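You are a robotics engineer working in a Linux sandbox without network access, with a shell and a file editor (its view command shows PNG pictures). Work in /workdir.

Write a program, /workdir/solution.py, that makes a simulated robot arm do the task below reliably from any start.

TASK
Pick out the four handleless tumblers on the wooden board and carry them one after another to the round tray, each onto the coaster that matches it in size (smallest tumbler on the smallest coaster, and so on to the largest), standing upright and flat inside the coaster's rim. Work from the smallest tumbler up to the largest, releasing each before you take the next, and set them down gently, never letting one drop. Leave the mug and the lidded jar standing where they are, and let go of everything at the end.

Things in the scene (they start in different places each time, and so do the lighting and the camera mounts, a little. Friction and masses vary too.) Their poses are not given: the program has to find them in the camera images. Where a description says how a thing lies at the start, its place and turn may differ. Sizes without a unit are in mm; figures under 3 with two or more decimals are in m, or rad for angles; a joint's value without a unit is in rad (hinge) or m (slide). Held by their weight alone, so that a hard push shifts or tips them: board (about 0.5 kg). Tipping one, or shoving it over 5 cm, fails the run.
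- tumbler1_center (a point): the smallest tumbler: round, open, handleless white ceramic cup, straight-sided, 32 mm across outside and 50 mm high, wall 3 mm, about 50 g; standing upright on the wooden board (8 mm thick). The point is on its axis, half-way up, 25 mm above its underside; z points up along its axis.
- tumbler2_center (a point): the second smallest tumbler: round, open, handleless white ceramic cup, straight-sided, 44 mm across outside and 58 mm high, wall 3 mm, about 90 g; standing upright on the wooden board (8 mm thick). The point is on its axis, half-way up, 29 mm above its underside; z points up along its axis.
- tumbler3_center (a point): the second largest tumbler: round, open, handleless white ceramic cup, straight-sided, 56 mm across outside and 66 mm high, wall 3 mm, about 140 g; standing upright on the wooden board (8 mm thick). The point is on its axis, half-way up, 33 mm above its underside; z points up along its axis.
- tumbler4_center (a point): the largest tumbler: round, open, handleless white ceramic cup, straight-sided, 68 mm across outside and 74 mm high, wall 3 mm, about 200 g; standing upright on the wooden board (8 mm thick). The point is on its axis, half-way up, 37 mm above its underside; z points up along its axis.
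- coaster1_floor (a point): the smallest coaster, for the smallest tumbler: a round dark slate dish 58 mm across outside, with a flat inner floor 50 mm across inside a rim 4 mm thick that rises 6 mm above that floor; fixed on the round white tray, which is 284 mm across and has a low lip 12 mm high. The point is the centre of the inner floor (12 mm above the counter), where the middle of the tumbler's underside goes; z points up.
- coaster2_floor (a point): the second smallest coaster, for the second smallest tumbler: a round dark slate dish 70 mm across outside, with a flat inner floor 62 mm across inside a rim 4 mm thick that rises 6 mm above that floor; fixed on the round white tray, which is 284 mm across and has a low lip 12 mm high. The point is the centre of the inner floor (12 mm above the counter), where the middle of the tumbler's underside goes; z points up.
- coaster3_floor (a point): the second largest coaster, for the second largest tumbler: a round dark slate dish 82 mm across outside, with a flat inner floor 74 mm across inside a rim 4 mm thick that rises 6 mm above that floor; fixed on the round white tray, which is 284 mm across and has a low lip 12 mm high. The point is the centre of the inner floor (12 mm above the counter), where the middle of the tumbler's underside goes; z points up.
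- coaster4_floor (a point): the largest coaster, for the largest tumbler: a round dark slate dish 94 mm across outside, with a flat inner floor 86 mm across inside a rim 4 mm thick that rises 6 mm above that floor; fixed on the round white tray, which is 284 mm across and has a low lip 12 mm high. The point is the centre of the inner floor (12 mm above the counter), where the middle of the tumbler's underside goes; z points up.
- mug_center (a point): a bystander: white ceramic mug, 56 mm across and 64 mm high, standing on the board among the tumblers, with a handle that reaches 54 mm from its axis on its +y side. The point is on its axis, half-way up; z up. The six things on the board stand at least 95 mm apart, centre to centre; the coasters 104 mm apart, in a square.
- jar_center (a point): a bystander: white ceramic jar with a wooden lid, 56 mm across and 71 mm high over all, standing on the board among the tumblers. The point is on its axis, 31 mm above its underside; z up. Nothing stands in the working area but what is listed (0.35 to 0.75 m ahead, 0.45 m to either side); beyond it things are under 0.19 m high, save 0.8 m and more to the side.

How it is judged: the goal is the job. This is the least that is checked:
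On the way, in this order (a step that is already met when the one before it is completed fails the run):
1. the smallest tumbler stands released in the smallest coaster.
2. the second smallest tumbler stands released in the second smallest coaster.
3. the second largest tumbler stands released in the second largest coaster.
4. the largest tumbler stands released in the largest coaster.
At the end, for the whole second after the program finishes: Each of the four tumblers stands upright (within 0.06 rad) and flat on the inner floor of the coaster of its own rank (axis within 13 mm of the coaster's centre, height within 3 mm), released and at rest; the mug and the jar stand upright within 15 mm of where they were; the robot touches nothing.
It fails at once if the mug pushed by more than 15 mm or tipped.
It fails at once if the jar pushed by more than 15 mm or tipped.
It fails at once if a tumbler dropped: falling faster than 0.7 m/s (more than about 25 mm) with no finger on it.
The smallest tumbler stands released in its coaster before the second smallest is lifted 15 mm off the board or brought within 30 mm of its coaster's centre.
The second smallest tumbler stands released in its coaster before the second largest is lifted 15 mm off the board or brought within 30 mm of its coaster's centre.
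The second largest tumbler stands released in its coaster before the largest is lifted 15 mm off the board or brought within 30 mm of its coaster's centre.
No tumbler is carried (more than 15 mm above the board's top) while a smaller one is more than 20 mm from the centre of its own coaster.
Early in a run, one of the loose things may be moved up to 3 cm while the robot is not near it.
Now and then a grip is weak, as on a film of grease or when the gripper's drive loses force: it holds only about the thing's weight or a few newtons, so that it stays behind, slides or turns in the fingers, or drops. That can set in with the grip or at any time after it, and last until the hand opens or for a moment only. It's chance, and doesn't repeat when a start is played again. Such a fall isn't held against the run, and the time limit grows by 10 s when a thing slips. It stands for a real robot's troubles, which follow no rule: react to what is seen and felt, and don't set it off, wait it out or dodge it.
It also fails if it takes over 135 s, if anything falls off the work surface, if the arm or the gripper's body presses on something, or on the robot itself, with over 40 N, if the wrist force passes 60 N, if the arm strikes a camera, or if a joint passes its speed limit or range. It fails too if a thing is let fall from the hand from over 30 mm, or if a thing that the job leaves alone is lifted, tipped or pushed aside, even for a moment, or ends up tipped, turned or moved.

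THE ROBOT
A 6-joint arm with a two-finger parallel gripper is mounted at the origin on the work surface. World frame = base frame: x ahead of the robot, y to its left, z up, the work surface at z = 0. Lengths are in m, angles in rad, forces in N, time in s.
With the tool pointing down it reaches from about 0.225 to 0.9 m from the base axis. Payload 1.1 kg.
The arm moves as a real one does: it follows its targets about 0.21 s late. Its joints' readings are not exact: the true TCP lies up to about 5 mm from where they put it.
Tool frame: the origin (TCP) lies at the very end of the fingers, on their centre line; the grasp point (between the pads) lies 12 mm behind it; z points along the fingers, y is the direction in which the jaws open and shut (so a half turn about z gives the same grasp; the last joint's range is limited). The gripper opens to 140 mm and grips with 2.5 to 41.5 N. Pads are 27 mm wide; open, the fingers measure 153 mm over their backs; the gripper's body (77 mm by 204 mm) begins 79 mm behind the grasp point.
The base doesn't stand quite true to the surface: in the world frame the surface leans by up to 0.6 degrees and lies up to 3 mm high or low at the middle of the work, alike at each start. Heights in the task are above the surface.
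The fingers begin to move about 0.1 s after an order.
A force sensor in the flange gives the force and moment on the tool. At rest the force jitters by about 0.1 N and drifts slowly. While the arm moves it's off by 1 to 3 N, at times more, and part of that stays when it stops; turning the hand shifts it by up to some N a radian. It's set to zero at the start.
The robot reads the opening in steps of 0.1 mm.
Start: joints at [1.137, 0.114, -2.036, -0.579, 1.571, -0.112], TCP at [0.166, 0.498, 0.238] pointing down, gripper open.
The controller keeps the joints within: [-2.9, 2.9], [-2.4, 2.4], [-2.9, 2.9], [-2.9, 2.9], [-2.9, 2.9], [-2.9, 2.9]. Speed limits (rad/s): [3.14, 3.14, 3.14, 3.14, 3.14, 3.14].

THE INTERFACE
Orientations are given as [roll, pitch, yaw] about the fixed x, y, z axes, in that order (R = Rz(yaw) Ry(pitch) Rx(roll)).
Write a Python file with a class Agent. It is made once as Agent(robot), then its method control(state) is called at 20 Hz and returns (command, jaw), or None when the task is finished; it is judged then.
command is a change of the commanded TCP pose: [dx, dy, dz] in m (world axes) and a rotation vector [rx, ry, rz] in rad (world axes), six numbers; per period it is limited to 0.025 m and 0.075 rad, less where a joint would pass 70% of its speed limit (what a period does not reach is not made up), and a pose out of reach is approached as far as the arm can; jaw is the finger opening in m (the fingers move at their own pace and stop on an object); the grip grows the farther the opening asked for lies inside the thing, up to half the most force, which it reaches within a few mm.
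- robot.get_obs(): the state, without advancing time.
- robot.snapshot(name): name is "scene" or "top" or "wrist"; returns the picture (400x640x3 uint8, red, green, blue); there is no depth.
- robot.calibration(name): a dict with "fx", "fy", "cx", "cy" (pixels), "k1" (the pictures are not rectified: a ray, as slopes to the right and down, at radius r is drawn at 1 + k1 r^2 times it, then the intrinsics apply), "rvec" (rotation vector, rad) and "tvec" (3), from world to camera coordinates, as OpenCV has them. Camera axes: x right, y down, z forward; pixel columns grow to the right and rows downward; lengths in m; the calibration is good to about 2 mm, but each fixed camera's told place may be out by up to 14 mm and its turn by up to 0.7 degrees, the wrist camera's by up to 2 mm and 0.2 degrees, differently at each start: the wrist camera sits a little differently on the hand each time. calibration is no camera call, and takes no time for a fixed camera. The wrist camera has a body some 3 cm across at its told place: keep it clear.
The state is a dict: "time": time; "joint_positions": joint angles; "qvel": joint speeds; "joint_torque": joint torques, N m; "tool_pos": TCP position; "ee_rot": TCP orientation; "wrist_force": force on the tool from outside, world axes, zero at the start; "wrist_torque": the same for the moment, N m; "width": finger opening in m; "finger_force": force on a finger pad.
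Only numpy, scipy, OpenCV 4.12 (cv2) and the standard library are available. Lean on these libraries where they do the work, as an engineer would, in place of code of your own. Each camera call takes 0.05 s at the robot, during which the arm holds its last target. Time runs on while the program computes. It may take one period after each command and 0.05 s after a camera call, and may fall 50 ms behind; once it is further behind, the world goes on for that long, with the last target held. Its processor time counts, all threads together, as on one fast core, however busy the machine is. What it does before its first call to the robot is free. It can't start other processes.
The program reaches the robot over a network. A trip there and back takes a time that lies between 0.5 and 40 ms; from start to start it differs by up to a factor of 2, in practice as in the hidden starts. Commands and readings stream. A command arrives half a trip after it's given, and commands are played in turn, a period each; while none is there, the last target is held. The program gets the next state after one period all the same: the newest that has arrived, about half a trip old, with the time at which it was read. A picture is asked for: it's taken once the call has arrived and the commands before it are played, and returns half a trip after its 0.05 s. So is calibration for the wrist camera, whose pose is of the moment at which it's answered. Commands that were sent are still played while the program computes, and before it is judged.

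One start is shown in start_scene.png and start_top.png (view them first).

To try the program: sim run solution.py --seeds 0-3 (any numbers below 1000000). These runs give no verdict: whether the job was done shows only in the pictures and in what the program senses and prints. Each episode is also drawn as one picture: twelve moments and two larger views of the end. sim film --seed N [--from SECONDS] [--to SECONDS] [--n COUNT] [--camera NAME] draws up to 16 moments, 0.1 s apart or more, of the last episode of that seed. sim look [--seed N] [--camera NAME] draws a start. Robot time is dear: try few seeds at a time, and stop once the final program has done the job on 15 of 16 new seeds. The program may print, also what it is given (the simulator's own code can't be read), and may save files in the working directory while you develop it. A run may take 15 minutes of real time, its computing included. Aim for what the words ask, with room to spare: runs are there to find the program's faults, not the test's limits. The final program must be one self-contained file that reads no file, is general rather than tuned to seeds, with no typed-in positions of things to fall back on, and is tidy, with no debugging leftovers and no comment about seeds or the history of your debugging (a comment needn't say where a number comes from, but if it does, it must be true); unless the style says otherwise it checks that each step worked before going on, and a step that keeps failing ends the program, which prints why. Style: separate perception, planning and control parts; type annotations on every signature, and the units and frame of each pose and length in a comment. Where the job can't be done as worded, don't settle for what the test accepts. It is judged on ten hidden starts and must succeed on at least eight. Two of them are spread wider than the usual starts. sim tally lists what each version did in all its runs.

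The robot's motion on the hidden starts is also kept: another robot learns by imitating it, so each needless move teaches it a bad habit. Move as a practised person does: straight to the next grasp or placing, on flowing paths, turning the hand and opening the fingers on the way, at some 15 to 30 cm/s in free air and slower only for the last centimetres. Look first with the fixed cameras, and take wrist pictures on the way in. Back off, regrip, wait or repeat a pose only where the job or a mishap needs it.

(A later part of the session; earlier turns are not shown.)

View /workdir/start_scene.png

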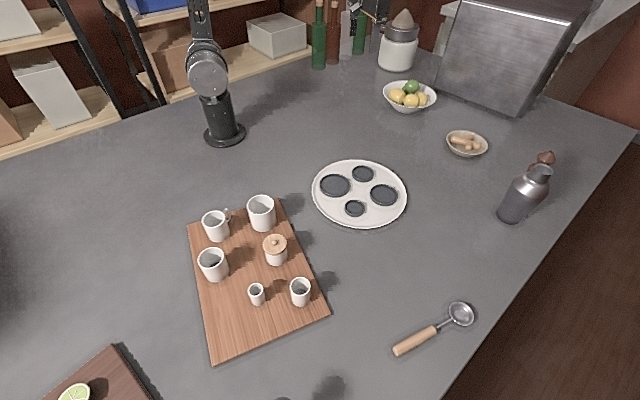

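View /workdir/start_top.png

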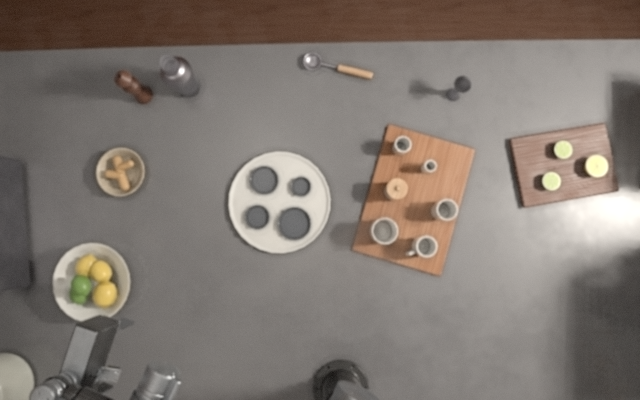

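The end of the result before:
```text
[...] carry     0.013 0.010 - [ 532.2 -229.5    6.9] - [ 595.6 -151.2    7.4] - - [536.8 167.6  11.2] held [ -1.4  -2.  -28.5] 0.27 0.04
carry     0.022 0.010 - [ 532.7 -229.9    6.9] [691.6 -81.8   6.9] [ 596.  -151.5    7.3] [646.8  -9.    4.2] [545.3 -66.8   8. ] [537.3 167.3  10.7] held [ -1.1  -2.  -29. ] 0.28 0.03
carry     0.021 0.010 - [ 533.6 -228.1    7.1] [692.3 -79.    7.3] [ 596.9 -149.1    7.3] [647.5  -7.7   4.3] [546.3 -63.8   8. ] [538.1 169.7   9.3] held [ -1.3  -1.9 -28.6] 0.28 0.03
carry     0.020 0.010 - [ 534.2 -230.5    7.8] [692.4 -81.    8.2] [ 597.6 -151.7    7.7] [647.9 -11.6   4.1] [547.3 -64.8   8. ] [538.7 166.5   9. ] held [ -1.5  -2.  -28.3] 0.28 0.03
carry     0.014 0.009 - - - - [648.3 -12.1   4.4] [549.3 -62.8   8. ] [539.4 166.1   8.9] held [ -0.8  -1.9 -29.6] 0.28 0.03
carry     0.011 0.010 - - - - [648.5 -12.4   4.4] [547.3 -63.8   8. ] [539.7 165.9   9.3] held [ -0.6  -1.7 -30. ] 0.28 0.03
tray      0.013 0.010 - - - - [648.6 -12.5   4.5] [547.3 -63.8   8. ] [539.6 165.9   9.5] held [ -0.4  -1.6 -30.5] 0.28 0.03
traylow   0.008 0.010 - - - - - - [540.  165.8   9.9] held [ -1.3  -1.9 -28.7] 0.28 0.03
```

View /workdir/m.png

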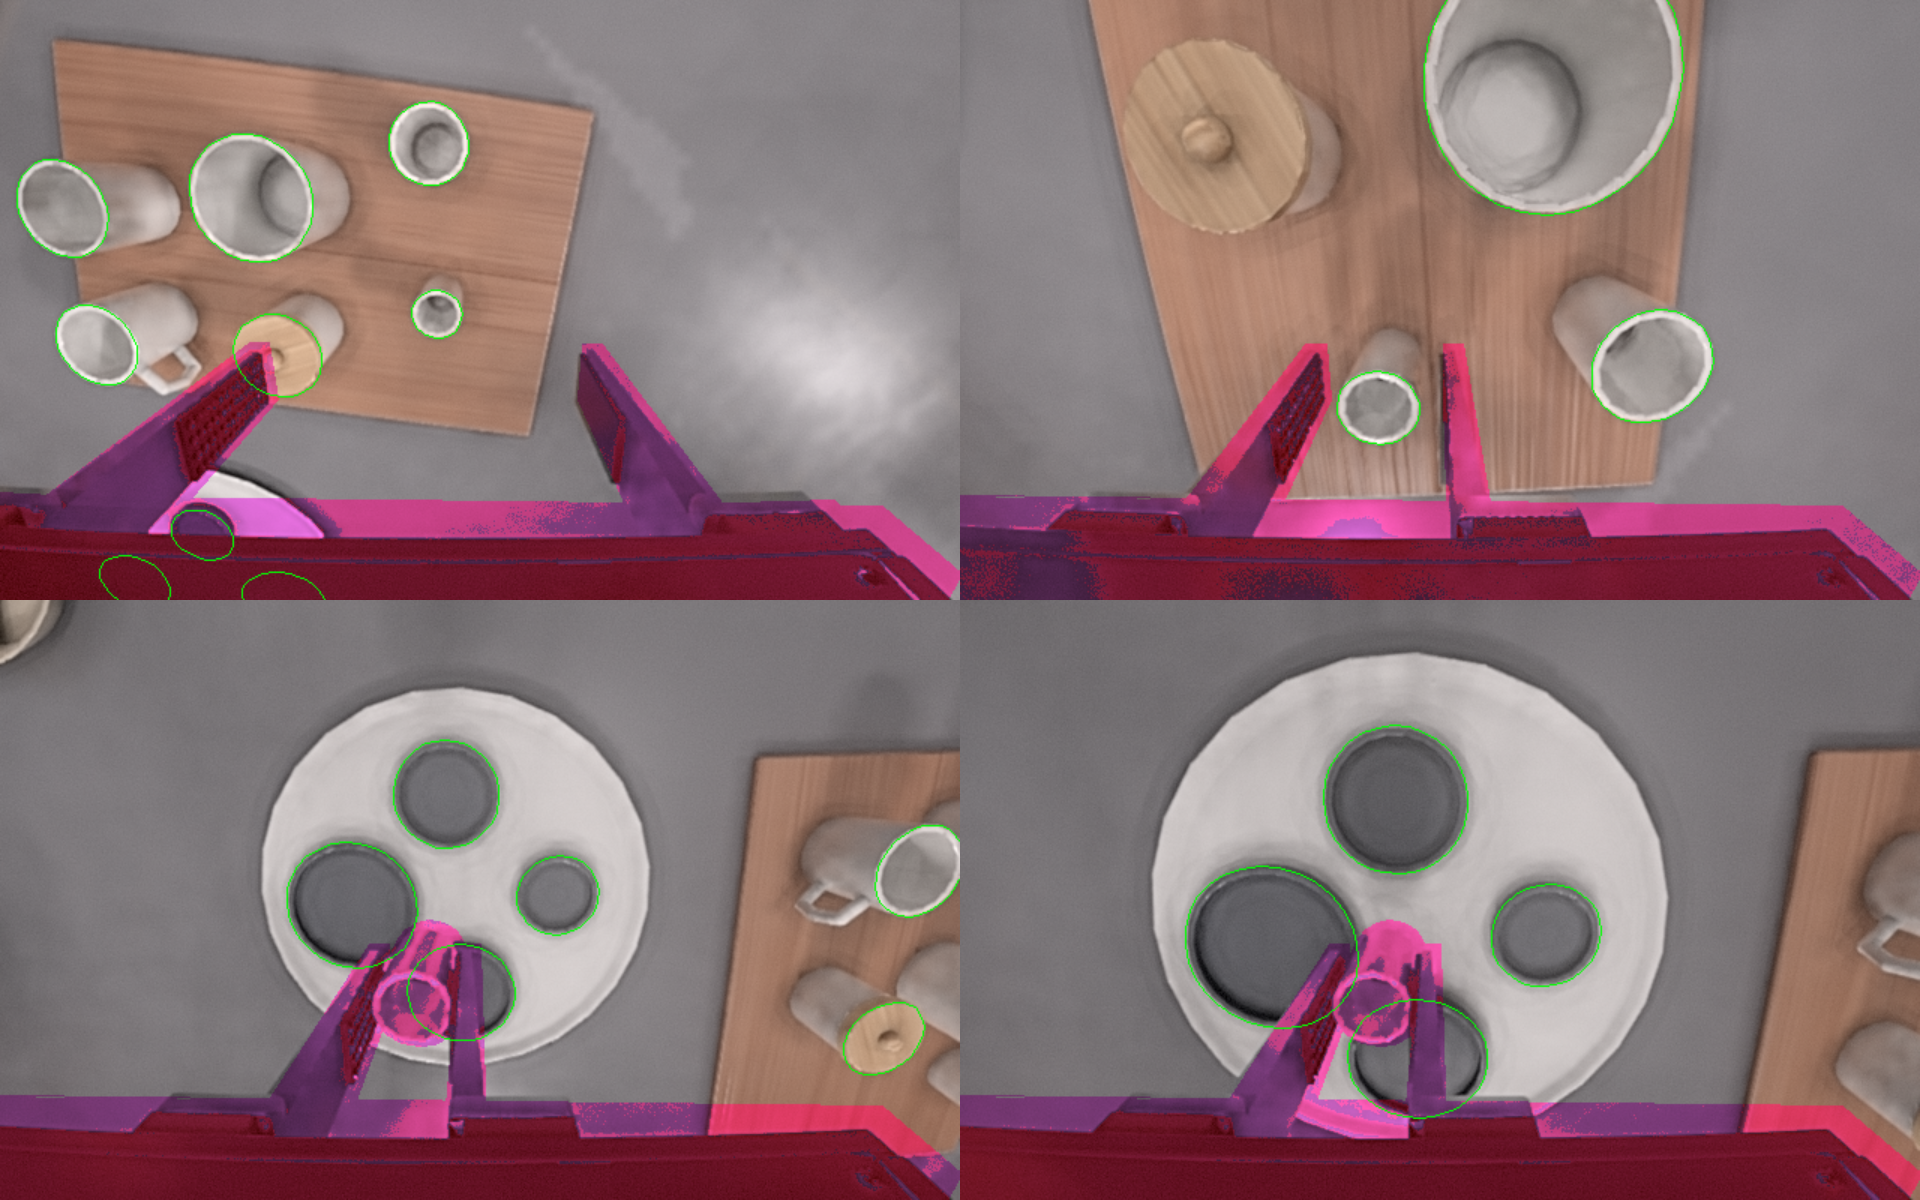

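```bash
cd /workdir; cat > src/c_plan.py <<'E'
# ======================================================================================
# Planning
# ======================================================================================

SPEED = 0.27  # m/s, in free air
ACCELERATION = 1.0  # m/s^2
TURN_RADIUS = 0.33  # m: a turn of the hand is timed like a path of this radius
LAG = 0.11  # s, the time constant with which the arm rounds off what it is told
FINGER_GAP = 0.010  # m, between each open finger and the tumbler
WRIST_RANGE = 2.5  # rad, the part of the last joint's range that is used
BASE_KEEP_OUT = 0.28  # m, from the base axis


def level_pose(point: Array, yaw: float) -> Array:
    """The hand pose with its tips at `point` (world, m), pointing straight down."""
    return np.append(point, [yaw, 0.0])


def lift(height: float) -> Array:
    """The change of hand pose that raises it by `height` (m)."""
    return np.array([0.0, 0.0, height, 0.0, 0.0])


@dataclass(eq=False)
class Stroke:
    """One smooth change of hand pose.  Strokes that overlap in time add up to a flowing path."""

    change: Array  # of the hand pose
    bow: Array = field(default_factory=lambda: np.zeros(5))  # sideways swing at half way
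    speed: float = SPEED  # m/s
    start: float = 0.0  # s, on the motion's clock
    stop: float = np.inf  # s, at which it was cut short

    def __post_init__(self) -> None:
        length = max(np.hypot(np.linalg.norm(self.change[:3]), 2.3 * np.linalg.norm(self.bow)),
                     TURN_RADIUS * np.linalg.norm(self.change[3:]))
        self.ramp = max(0.12, 1.5 * min(self.speed, np.sqrt(length * ACCELERATION / 1.5)) / ACCELERATION)
        self.cruise = max(self.ramp, length / self.speed)

    @property
    def end(self) -> float:
        return min(self.stop, self.start + self.ramp + self.cruise)

    def along(self, shares: Array) -> Array:
        """The change of pose after each share of the way."""
        return np.outer(shares, self.change) + np.outer(4 * shares * (1 - shares), self.bow)

    def at(self, times: Array) -> Array:
        """The change of pose at each time (s)."""
        def run_up(elapsed: Array) -> Array:
            part = np.clip(elapsed / self.ramp, 0, 1)
            return self.ramp * (part**3 - part**4 / 2) + np.maximum(elapsed - self.ramp, 0)

        elapsed = np.minimum(times, self.end) - self.start
        return self.along((run_up(elapsed) - run_up(elapsed - self.cruise)) / self.cruise)


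class Motion:
    """The planned hand pose over time: a starting pose plus strokes."""

    def __init__(self, pose: Array) -> None:
        self.origin = pose
        self.strokes: list[Stroke] = []
        self.clock = 0.0  # s

    def at(self, times: Array) -> Array:
        return sum((stroke.at(times) for stroke in self.strokes), np.tile(self.origin, (len(times), 1)))

    @property
    def remaining(self) -> float:
        """Time (s) until all strokes are over."""
        return max([0.0] + [stroke.end - self.clock for stroke in self.strokes])

    @property
    def pose(self) -> Array:
        return self.at(np.array([self.clock]))[0]

    @property
    def goal(self) -> Array:
        return self.at(np.array([self.clock + self.remaining]))[0]

    def advance(self, duration: float) -> None:
        self.clock += duration
        for stroke in [each for each in self.strokes if each.end < self.clock - 1.0]:
            self.origin = self.origin + stroke.at(np.array([self.clock]))[0]
            self.strokes.remove(stroke)

    def begin(self, stroke: Stroke) -> Stroke:
        stroke.start = self.clock
        self.strokes.append(stroke)
        return stroke

    def halt(self, strokes: Sequence[Stroke] | None = None) -> None:
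        """Cut the given strokes short, or all of them."""
        for stroke in self.strokes if strokes is None else strokes:
            stroke.stop = min(stroke.stop, self.clock)

    def forecast(self, extra: Stroke | None = None, delay: float = 0.0) -> Array:
        """The poses the arm will pass through, with an extra stroke begun after `delay` (s)."""
        extras = [] if extra is None else [replace(extra, start=self.clock + delay)]
        end = max([self.clock + self.remaining] + [each.end for each in extras])
        times = np.arange(self.clock - 10 * PERIOD, end + 8 * PERIOD, PERIOD)
        poses = sum((each.at(times) for each in extras), self.at(times))
        keep = LAG / (LAG + PERIOD)
        return (poses[0] + signal.lfilter([1 - keep], [1, -keep], poses - poses[0], axis=0))[10:]


@dataclass
class Grip:
    """A tumbler between the fingers."""

    thing: Thing
    rim: Array  # centre of its rim, tool, m
    axis: Array  # unit vector from its underside to its rim, tool

    @property
    def base(self) -> Array:
        """Centre of its underside, tool, m."""
        return self.rim - self.axis * self.thing.height

    def pose_over(self, spot: Array, yaw: float) -> Array:
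        """The hand pose that stands it upright on `spot` (world, m)."""
        pose = np.append(spot, [yaw, np.arctan2(self.axis[0], -self.axis[2])])
        pose[:3] -= orientation(pose).apply(self.base)
        return pose


def hand_discs(opening: float, grip: Grip | None = None) -> Array:
    """The hand and what it holds, as level discs: rows of centre (tool, m) and radius (m)."""
    discs = [(x, side * (opening / 2 + half), -back, half) for x in (-0.01, 0.0, 0.01) for side in (-1, 1)
             for back, half in ((0.0, 0.004), (0.03, 0.005), (0.06, 0.006))]
    discs += [(x * (BODY_HALF[0] - 0.01), y * (BODY_HALF[1] - 0.01), -BODY_START, 0.012)
              for x in (-1, 1) for y in np.linspace(-1, 1, 5)]
    if grip is not None:
        discs.append((*grip.base, grip.thing.radius))
    return np.array(discs)


def posts(things: Sequence[Thing], side: float = 0.012, above: float = 0.012) -> Array:
    """Things as obstacles with margins (m): rows of world x, y, top, outer and inner radius (m)."""
    rows = [(*each.base[:2], each.base[2] + each.height + above, each.radius + side, -1.0) for each in things]
    return np.array(rows).reshape(-1, 5)


def obstacles_around(scene: Scene, thing: Thing) -> Array:
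    """All that the hand has to keep clear of while it handles `thing`, in the rows of `posts`."""
    mug = scene.mug
    handle = Thing(0.013, mug.height, mug.base + 0.041 * mug.handle_direction)
    return posts([*scene.others(thing), handle])


def coaster_walls(scene: Scene) -> Array:
    """The coasters' rims as obstacles, in the rows of `posts`."""
    tops = scene.coasters + UP * (COASTER_TOP - COASTER_FLOOR + 0.006)
    return np.column_stack([tops, COASTER_RADII + 0.005, COASTER_RADII - COASTER_WALL - 0.005])


def gaps(poses: Array, discs: Array, obstacles: Array) -> tuple[Array, Array]:
    """Sideways and upward gaps (m), indexed [pose, disc, obstacle]."""
    centres = poses[:, None, :3] + np.einsum("pij,dj->pdi", orientation(poses).as_matrix(), discs[:, :3])
    distance = span(centres[:, :, None], obstacles)
    sideways = np.maximum(distance - obstacles[:, 3], obstacles[:, 4] - distance) - discs[:, 3, None]
    return sideways, centres[:, :, 2, None] - obstacles[:, 2]


def clearances(poses: Array, discs: Array, obstacles: Array) -> Array:
    """The least gap (m) to each obstacle, indexed [pose, obstacle]."""
    return np.maximum(*gaps(poses, discs, obstacles)).min(axis=1)


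def may_overlap(motion: Motion, stroke: Stroke, discs: Array, obstacles: Array) -> bool:
    """Whether a stroke begun now stays clear, or as clear as it would by waiting its turn."""
    def least(delay: float) -> Array:
        return clearances(motion.forecast(stroke, delay), discs, obstacles).min(axis=0)

    now = least(0.0)
    return bool(np.all(now >= 0) or np.all(now >= np.minimum(least(motion.remaining + 0.2), 0) - 0.0005))


def grasp_point(thing: Thing) -> Array:
    """Where the tips go (world, m): the pads about half way up, just above the centre of mass."""
    return thing.base + UP * max(0.016, thing.height / 2 - PAD_CENTRE)


def grasp_opening(thing: Thing) -> float:
    return 2 * (thing.radius + FINGER_GAP)


def choose_yaw(scene: Scene, thing: Thing, coaster: Array, present: float) -> float:
    """The hand's heading (rad) with room for the fingers at both ends and the least turning."""
    yaws = present + np.radians(np.arange(-180, 181, 6))
    cost = 0.004 * np.abs(yaws - present)
    discs, obstacles = hand_discs(grasp_opening(thing))[:18], obstacles_around(scene, thing)
    for point in (grasp_point(thing), grasp_point(thing) - thing.base + coaster):
        poses = np.array([level_pose(point, yaw) for yaw in yaws])
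        cost += np.maximum(0.008 - clearances(poses, discs, obstacles).min(axis=1), 0)
        cost += np.maximum(np.abs(yaws - np.arctan2(point[1], point[0])) - WRIST_RANGE, 0)
    return float(yaws[np.argmin(cost)])


def plan_route(start: Array, goal: Array, discs: Array, obstacles: Array, lowest: float,
               loaded: bool) -> tuple[Stroke, float]:
    """The level stroke between two hand poses and the height (world, m) to make it at.

    A loaded hand swings a little wide where that spares it from passing over something.
    """
    change = (goal - start) * [1, 1, 0, 1, 1]
    length = np.linalg.norm(change[:2])
    aside = np.array([-change[1], change[0], 0, 0, 0]) / max(length, 1e-6)
    routes = []
    for swing in np.linspace(-0.3, 0.3, 13) * length:
        stroke = Stroke(change, aside * swing)
        poses = start + stroke.along(np.linspace(0, 1, 30))
        sideways, upward = gaps(poses, discs, obstacles)
        over = sideways < np.minimum(0, np.minimum(sideways[0], sideways[-1]) - 0.001)
        over |= (sideways < 0) & (not loaded)
        height = max(lowest, start[2] - upward[over].min(initial=np.inf) + 0.012)
        cost = 3 * swing**2 / max(length, 1e-6) + (2.0 if loaded else 0.2) * height
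        cost += 0.3 * loaded * np.mean(over[:, -1].any(axis=1))
        cost += 10 * max(0.0, BASE_KEEP_OUT - np.linalg.norm(poses[:, :2], axis=1).min())
        routes.append((cost, stroke, height))
    return min(routes, key=lambda route: route[0])[1:]


E
cat > src/d_ctrl.py <<'E'
# ======================================================================================
# Control
# ======================================================================================

ATTEMPTS = 5  # per tumbler
SQUEEZE = 0.008  # m, by which the opening asked for lies inside a gripped tumbler
FIRM_GRIP = 10.0  # N on a pad
TOUCH_FORCE = 3.5  # N
BUMP_FORCE = 22.0  # N
TOUCH_SPEED = 0.018  # m/s
SLIP = 0.003  # m, by which a held rim must shift in the picture to count as slipping
LOOK_INTERVAL = 0.25  # s between wrist pictures on the move


class Mishap(Exception):
    """Something that spoils the present attempt."""


class Arm:
    """The robot: follows the motion, keeps recent readings and takes pictures."""

    def __init__(self, robot: Any) -> None:
        self.robot = robot
        self.lens = robot.calibration("wrist")
        self.state: State = robot.get_obs()
        self.history: deque[State] = deque([self.state], maxlen=25)
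        self.motion = Motion(level_pose(self.tips, self.state["ee_rot"][2]))
        self.sent_tips, self.sent_turn = self.tips, self.turn  # the commanded pose so far, world
        self.jaw = MAX_OPENING  # m
        self.hurried = 0  # periods left in which to make up for a camera call
        self.looked = -np.inf  # s, on the motion's clock
        camera = Rotation.from_rotvec(np.ravel(self.lens["rvec"]))
        self.mount_turn = camera * self.turn  # tool to camera
        self.mount_shift = camera.apply(self.tips) + np.ravel(self.lens["tvec"])  # tips, camera, m

    @property
    def tips(self) -> Array:
        """Measured place of the finger tips, world, m."""
        return np.array(self.state["tool_pos"], float)

    @property
    def turn(self) -> Rotation:
        """Measured tool-to-world rotation."""
        return Rotation.from_euler("xyz", self.state["ee_rot"])

    @property
    def push(self) -> Array:
        """Force on the hand (world, N) beyond the sensor's recent level."""
        return self.state["wrist_force"] - np.median([each["wrist_force"] for each in self.history], axis=0)

    @property
    def look_due(self) -> bool:
        return self.motion.clock - self.looked >= LOOK_INTERVAL - 1e-6

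    def sense(self, state: State) -> None:
        self.state = state
        if state["time"] > self.history[-1]["time"]:
            self.history.append(state)

    def command(self) -> tuple[Array, float]:
        """The next step along the motion, within what the arm can do in one period."""
        self.motion.advance(PERIOD * (1.5 if self.hurried else 1.0))
        self.hurried = max(0, self.hurried - 1)
        pose = self.motion.pose
        move, twist = pose[:3] - self.sent_tips, (orientation(pose) * self.sent_turn.inv()).as_rotvec()
        x, y = self.sent_tips[:2]
        sweep = (x * move[1] - y * move[0]) / (x * x + y * y)  # rad, of the first joint
        share = 1 / max(1.0, np.linalg.norm(move) / 0.022, np.linalg.norm(twist) / 0.07,
                        abs(twist[2] - sweep) / 0.1)
        self.sent_tips = self.sent_tips + share * move
        self.sent_turn = Rotation.from_rotvec(share * twist) * self.sent_turn
        return share * np.concatenate([move, twist]), self.jaw

    def fixed_view(self, name: str) -> View:
        return View.fixed(self.robot.snapshot(name), self.robot.calibration(name))

    def wrist_view(self) -> Generator[None, None, tuple[View, Array, Rotation]]:
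        """A wrist picture, with the tips' place (world, m) and the tool's rotation at its exposure."""
        self.looked, self.hurried = self.motion.clock, 2
        yield
        picture = self.robot.snapshot("wrist")
        self.sense(self.robot.get_obs())
        recent = list(self.history)[-4:]
        times = [each["time"] for each in recent]
        exposure = max(times[0], times[-1] - CAMERA_CALL)
        tips = np.array([np.interp(exposure, times, [each["tool_pos"][i] for each in recent]) for i in range(3)])
        turn = Slerp(times, Rotation.from_euler("xyz", [each["ee_rot"] for each in recent]))(exposure)
        rot = (self.mount_turn * turn.inv()).as_matrix()
        view = View(picture, self.lens, rot, self.mount_shift - rot @ tips)
        view.hide_hand(tips, turn, np.interp(exposure, times, [each["width"] for each in recent]))
        return view, tips, turn

    def wait(self, duration: float, until: Callable[[], bool] = lambda: False) -> Steps:
        """Let the motion run for up to `duration` (s); returns whether `until` came true."""
        for _ in range(round(duration / PERIOD)):
            if until():
                break
            yield
        return until()

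    def settle(self) -> Steps:
        """Let the motion end and the arm catch up."""
        yield from self.wait(self.motion.remaining + 0.3)


class Agent:
    """Does the job, one period at a time."""

    def __init__(self, robot: Any) -> None:
        self.arm = Arm(robot)
        self.motion = self.arm.motion
        self.scene: Scene
        self.grip: Grip | None = None
        self.steps = self.job()

    def control(self, state: State) -> tuple[Array, float] | None:
        self.arm.sense(state)
        try:
            mishap = self.mishap()
            if mishap is None:
                next(self.steps)
            else:
                self.steps.throw(mishap)
        except StopIteration:
            return None
        except (Failure, Mishap) as reason:
            print(f"Stopped: {reason}")
            return None
        return self.arm.command()

    def report(self, news: str) -> None:
        print(f"{self.arm.state['time']:6.2f} s  {news}")

    def mishap(self) -> Mishap | None:
        """What the senses say has just gone wrong, if anything."""
        if self.grip is not None and self.arm.state["width"] < 2 * self.grip.thing.radius - 0.6 * SQUEEZE:
            self.grip = None
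            return Mishap("it fell out of the fingers")
        return None

    def job(self) -> Steps:
        self.scene = Scene(self.arm.fixed_view("top"))
        for rank in range(len(TUMBLER_SIZES)):
            for _ in range(ATTEMPTS):
                try:
                    yield from self.pick(rank)
                    yield from self.carry(rank)
                    yield from self.check_placed(rank)
                    break
                except Mishap as mishap:
                    self.report(f"tumbler {rank + 1}: {mishap}")
                    yield from self.recover(rank)
            else:
                raise Failure(f"tumbler {rank + 1} was not placed in {ATTEMPTS} attempts")
            self.report(f"tumbler {rank + 1} stands in its coaster")
        yield from self.arm.settle()

    def move_to_height(self, height: float) -> Stroke:
        return self.motion.begin(Stroke(lift(height - self.motion.goal[2])))

    def steer(self, goal: Array) -> None:
        """Bend the motion's end sideways to a newly measured hand pose."""
        change = (goal - self.motion.goal) * [1, 1, 0, 1, 1]
        if np.linalg.norm(change) > 0.0005:
            self.motion.begin(Stroke(change, speed=0.1))

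    def pick(self, rank: int) -> Steps:
        """Reach for a tumbler, looking on the way, and grip it."""
        arm, motion, scene = self.arm, self.motion, self.scene
        thing = scene.tumblers[rank]
        yaw = choose_yaw(scene, thing, scene.coasters[rank], motion.goal[3])
        opening = grasp_opening(thing)

        def obstacles() -> Array:
            beside = posts([each for each in scene.things if span(each.base, arm.tips) < each.radius or each is thing],
                           side=0.004, above=0.008)
            return np.vstack([obstacles_around(scene, thing), beside])

        transit, height = plan_route(motion.goal, level_pose(grasp_point(thing), yaw), hand_discs(opening),
                                     obstacles(), thing.top[2] + 0.025, loaded=False)
        if height > motion.goal[2]:
            self.move_to_height(height)
        while not may_overlap(motion, transit, hand_discs(arm.jaw), obstacles()):
            yield
        motion.begin(transit)
        yield from arm.wait(0.2)
        arm.jaw = opening

        descent, sightings, misses = None, 0, 0
        while descent is None or motion.clock < descent.end:
            if arm.look_due and span(arm.tips, thing.base) < 0.25 and arm.tips[2] > thing.top[2] + 0.01:
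                view, tips, _ = yield from arm.wrist_view()
                found = scene.track_things(view, [each for each in scene.things if each not in scene.tumblers[:rank]])
                if not scene.coasters_seen_close and view.shows(scene.coasters.mean(axis=0)):
                    scene.track_coasters(view)
                thing = scene.tumblers[rank]
                sightings += thing in found and span(tips, thing.base) < 0.15
                misses += thing not in found and motion.remaining == 0
                if misses > 2:
                    raise Mishap("it is not where it was seen")
                if descent is None:
                    yaw = choose_yaw(scene, thing, scene.coasters[rank], yaw)
                shifted = span(motion.goal, thing.base) > 0.005
                self.steer(level_pose(grasp_point(thing), yaw))
                if descent is not None and shifted:
                    motion.halt([descent])
                    descent = None
            if descent is None and sightings:
                stroke = Stroke(lift(grasp_point(thing)[2] - motion.goal[2]), speed=0.22)
                if may_overlap(motion, stroke, hand_discs(opening), obstacles()):
                    descent = motion.begin(stroke)
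            yield
        yield from arm.wait(0.3, lambda: arm.tips[2] < motion.goal[2] + 0.008)
        yield from self.close_on(thing)

    def close_on(self, thing: Thing) -> Steps:
        """Close the fingers and check by width and force that they hold the tumbler."""
        arm = self.arm
        arm.jaw = 2 * thing.radius - SQUEEZE
        firm = yield from arm.wait(0.7, lambda: arm.state["finger_force"] > FIRM_GRIP
                                   and abs(arm.state["width"] - 2 * thing.radius) < 0.003)
        if not firm:
            raise Mishap("the grip is not firm")
        rim = arm.turn.inv().apply(thing.top - arm.tips)
        self.grip = Grip(thing, rim * [1, 0, 1], -UP)

    def watch_grip(self) -> Generator[None, None, tuple[View, float | None]]:
        """Take a wrist picture and update the grip; returns the view and by how much (m) the rim
        has shifted in the picture, if it is to be seen."""
        view, tips, turn = yield from self.arm.wrist_view()
        grip = self.grip
        expected = tips + turn.apply(grip.rim)
        rim = find_held_rim(view, grip.thing, expected)
        shift = None
        if rim is not None:
            shift = span(view.onto_level(rim, expected[2]), expected)
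            if shift < SLIP:
                rim = view.onto_level(rim, expected[2])
            self.measured_rim = turn.inv().apply(rim - tips)
        view.hide_cylinder(tips + turn.apply(grip.base), grip.thing.radius + 0.002, grip.thing.height)
        return view, shift

    def carry(self, rank: int) -> Steps:
        """Lift the gripped tumbler, carry it to its coaster and set it down."""
        arm, motion, scene, grip = self.arm, self.motion, self.scene, self.grip
        thing, yaw = grip.thing, motion.goal[3]

        def goal() -> Array:
            return grip.pose_over(scene.coasters[rank], yaw)

        def obstacles() -> Array:
            return np.vstack([obstacles_around(scene, thing), coaster_walls(scene)])

        def discs() -> Array:
            return hand_discs(2 * thing.radius, grip)

        start = motion.goal
        low = max(goal()[2], start[2]) + 0.026
        transit, height = plan_route(start, goal(), discs(), obstacles_around(scene, thing), low, loaded=True)
        self.move_to_height(height)
        _, shift = yield from self.watch_grip()
        if shift is not None:
            grip.rim = self.measured_rim
        yield from arm.wait(0.6, lambda: arm.tips[2] > start[2] + 0.004)
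        _, shift = yield from self.watch_grip()
        if shift is not None and shift > SLIP:
            raise Mishap("it slips in the fingers")
        while not may_overlap(motion, transit, discs(), obstacles()):
            yield
        motion.begin(transit)

        descent, sighted = None, False
        while descent is None or motion.clock < descent.end - 0.15:
            if arm.look_due:
                view, shift = yield from self.watch_grip()
                if shift is not None and shift > SLIP:
                    self.report(f"slipped {shift:.4f} {grip.rim} -> {self.measured_rim}")
                    drop = self.measured_rim[2] - grip.rim[2]
                    grip.rim = self.measured_rim
                    low += drop
                    self.move_to_height(motion.goal[2] + drop)
                if span(arm.tips, scene.coasters[rank]) < 0.2:
                    sighted |= scene.track_coasters(view)
                self.steer(goal())
            if descent is None:
                stroke = Stroke(lift(goal()[2] + 0.005 - motion.goal[2]), speed=0.2)
                glide = Stroke(lift(low - motion.goal[2]), speed=0.15)
                if (sighted or motion.remaining == 0) and may_overlap(motion, stroke, discs(), obstacles()):
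                    descent = motion.begin(stroke)
                elif glide.change[2] < -0.01 and may_overlap(motion, glide, discs(), obstacles()):
                    motion.begin(glide)
            yield
        yield from self.touch_down(goal()[2])
        yield from self.let_go()

    def touch_down(self, expected: float) -> Steps:
        """Creep down until the tumbler is felt to stand; `expected` is the tips' height then (world, m)."""
        arm, motion = self.arm, self.motion
        motion.begin(Stroke(lift(expected - 0.008 - motion.goal[2]), speed=TOUCH_SPEED))
        felt = yield from arm.wait(motion.remaining + 0.3, lambda: arm.push[2] > TOUCH_FORCE)
        self.report(f"touch {felt} {1e3 * (arm.tips[2] - expected):.1f} xy {1e3 * (arm.tips - motion.goal[:3])[:2]}")
        motion.halt()
        self.move_to_height(arm.tips[2] - 0.001)

    def let_go(self) -> Steps:
        arm, grip = self.arm, self.grip
        self.grip = None
        grip.thing.base = arm.tips + arm.turn.apply(grip.base)
        arm.jaw = grasp_opening(grip.thing)
        yield from arm.wait(0.5, lambda: arm.state["width"] > 2 * grip.thing.radius + 0.002)

    def check_placed(self, rank: int) -> Steps:
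        """Withdraw upwards, seeing on the way that the tumbler stands in its coaster."""
        thing, coaster = self.scene.tumblers[rank], self.scene.coasters[rank]
        self.move_to_height(thing.top[2] + 0.035)
        for _ in range(4):
            yield from self.arm.wait(0.15)
            view, _, _ = yield from self.arm.wrist_view()
            top = find_top(view, thing, self.scene.others(thing), 0.02)
            if top is not None:
                error = top - UP * thing.height - coaster
                self.report(f"placed error {1e3 * error}")
                if span(view.onto_level(top, coaster[2] + thing.height), coaster) < 0.009 and error[2] < 0.005:
                    return
        raise Mishap("it is not seen standing in its coaster")

    def recover(self, rank: int) -> Steps:
        arm, motion, scene = self.arm, self.motion, self.scene
        thing = scene.tumblers[rank]
        motion.halt()
        if self.grip is not None:
            try:
                yield from arm.wait(0.2)
                _, shift = yield from self.watch_grip()
                if shift is not None:
                    self.grip.rim = self.measured_rim
                height = self.grip.pose_over(thing.base, motion.goal[3])[2]
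                self.report(f"hanging {arm.tips[2] - height:.4f}")
                if arm.tips[2] > height + 0.003:
                    self.move_to_height(height + 0.004)
                    yield from arm.wait(motion.remaining)
                    yield from self.touch_down(height)
                yield from self.let_go()
            except Mishap:
                motion.halt()
        arm.jaw = grasp_opening(thing)
        yield from arm.wait(0.2)
        self.move_to_height(0.16)
        yield from arm.settle()
        arm.fixed_view("top"), arm.fixed_view("scene")
        view, _, _ = yield from arm.wrist_view()
        centre = np.append(arm.tips[:2], thing.top[2])
        top, score = best_place(*top_map(view, thing, centre, np.full(2, 0.12), 0.001))
        self.report(f"search {top} {score}")
        top = fit_rim(view, thing, top)
        if top is None:
            raise Failure("lost")
        thing.base = top - UP * thing.height
E
cat > devtail.py <<'E'


import os as _os, pickle as _pk, time as _tm
np.set_printoptions(precision=4, suppress=True, linewidth=200)
class _Rec:
    def __init__(s, r):
        s.r = r; s.f = open(f'/workdir/data/r_{_tm.time_ns()}.pkl', 'wb'); print('log', s.f.name)
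    def put(s, *a): _pk.dump(a, s.f, protocol=5); s.f.flush()
    def get_obs(s): o = s.r.get_obs(); s.put('obs', o); return o
    def snapshot(s, n): im = s.r.snapshot(n); s.put('pic', n, im); return im
    def calibration(s, n): c = s.r.calibration(n); s.put('cal', n, c); return c
_Agent = Agent
class Agent(_Agent):
    def __init__(s, robot):
        s.rec = _Rec(robot); super().__init__(s.rec)
    def control(s, st):
        s.rec.put('state', st); t = _tm.process_time()
        out = super().control(st)
        sc = getattr(s, 'scene', None)
        s.rec.put('cmd', s.motion.pose, s.arm.jaw, _tm.process_time() - t, s.grip and s.grip.rim,
                  sc and [x.base for x in sc.things], sc and sc.coasters, sc and sc.mug.handle_direction)
        return out
E
cat > mk.sh <<'E'
cd /workdir; cat src/a_head.py src/b_perc.py src/c_plan.py src/d_ctrl.py > solution.py; cat solution.py devtail.py > dev.py
E
sh mk.sh; sim run dev.py --seeds 0-1
```

```text
seed 0: ran (25.74 s, 0.08 s of it while the program computed)
  peaks (forces smoothed over 0.04 s; joint_speed as a share of its limit): {'wrist_N': 18.38, 'joint_speed': 0.24}
  printed:
    log /workdir/data/r_1799224498680888802.pkl
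      5.75 s  slipped 0.0218 [-0.0016 -0.0002 -0.0312] -> [0.0021 0.0017 0.0063]
      7.00 s  touch False -7.0 xy [0.4967 0.6368]
      7.40 s  placed error [-5.8852 -7.0155 -1.1525]
      7.40 s  tumbler 1 stands in its coaster
     11.82 s  touch True 3.9 xy [1.2421 0.4951]
     12.22 s  placed error [ 3.1222 -0.5769 -0.9074]
     12.22 s  tumbler 2 stands in its coaster
     17.07 s  touch True -2.0 xy [0.8695 0.5925]
     17.48 s  placed error [ 1.5158 -0.4728 -2.5331]
     17.48 s  tumbler 3 stands in its coaster
     23.24 s  touch True 0.2 xy [1.1247 0.6089]
     23.64 s  placed error [ 1.9048 -0.9134 -0.689 ]
     23.64 s  tumbler 4 stands in its coaster
seed 1: stopped at 37.18 s: the program stopped with an error, or used up its computing time (37.18 s, 0.12 s of it while the program computed)
  peaks (forces smoothed over 0.04 s; joint_speed as a share of its limit): {'wrist_N': 17.84, 'joint_speed': 0.24}
  printed:
    Traceback (most recent call last):
      File "/workdir/dev.py", line 1064, in control
        out = super().control(st)
      File "/workdir/dev.py", line 809, in control
        next(self.steps)
        ~~~~^^^^^^^^^^^^
      File "/workdir/dev.py", line 836, in job
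        yield from self.check_placed(rank)
      File "/workdir/dev.py", line 1006, in check_placed
        view, _, _ = yield from self.arm.wrist_view()
                     ^^^^^^^^^^^^^^^^^^^^^^^^^^^^^^^^
      File "/workdir/dev.py", line 769, in wrist_view
        picture = self.robot.snapshot("wrist")
      File "/workdir/dev.py", line 1056, in snapshot
        def snapshot(s, n): im = s.r.snapshot(n); s.put('pic', n, im); return im
                                                  ~~~~~^^^^^^^^^^^^^^
      File "/workdir/dev.py", line 1054, in put
        def put(s, *a): _pk.dump(a, s.f, protocol=5); s.f.flush()
                        ~~~~~~~~^^^^^^^^^^^^^^^^^^^^
    OSError: [Errno 27] File too large
    log /workdir/data/r_1799224498680823522.pkl
      7.15 s  touch True -0.3 xy [1.0743 0.6272]
      7.55 s  placed error [ 2.4547  1.0543 -0.6871]
      7.55 s  tumbler 1 stands in its coaster
     13.63 s  touch True -3.8 xy [0.6298 0.6965]
     14.03 s  placed error [ 1.753   1.3215 -4.174 ]
     14.03 s  tumbler 2 stands in its coaster
     19.66 s  touch True 0.6 xy [1.261  0.5704]
     20.06 s  placed error [ 1.7474  0.5849 -0.3426]
     20.06 s  tumbler 3 stands in its coaster
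     23.43 s  tumbler 4: it slips in the fingers
     23.73 s  hanging 0.0545
     24.82 s  touch True 0.0 xy [0.5541 0.4727]
     26.53 s  search [ 0.5946 -0.1552  0.0811] 0.9633037447929382
     28.54 s  tumbler 4: it slips in the fingers
     28.85 s  hanging 0.0546
     29.95 s  touch True 0.0 xy [0.5811 0.5848]
     31.65 s  search [ 0.5937 -0.1556  0.0813] 0.960390031337738
     36.78 s  touch True -2.8 xy [0.5607 1.0951]
seed 0 drawn, picture: /workdir/pics/film_16_0.png
seed 1 drawn, picture: /workdir/pics/film_16_1.png
2 run
```

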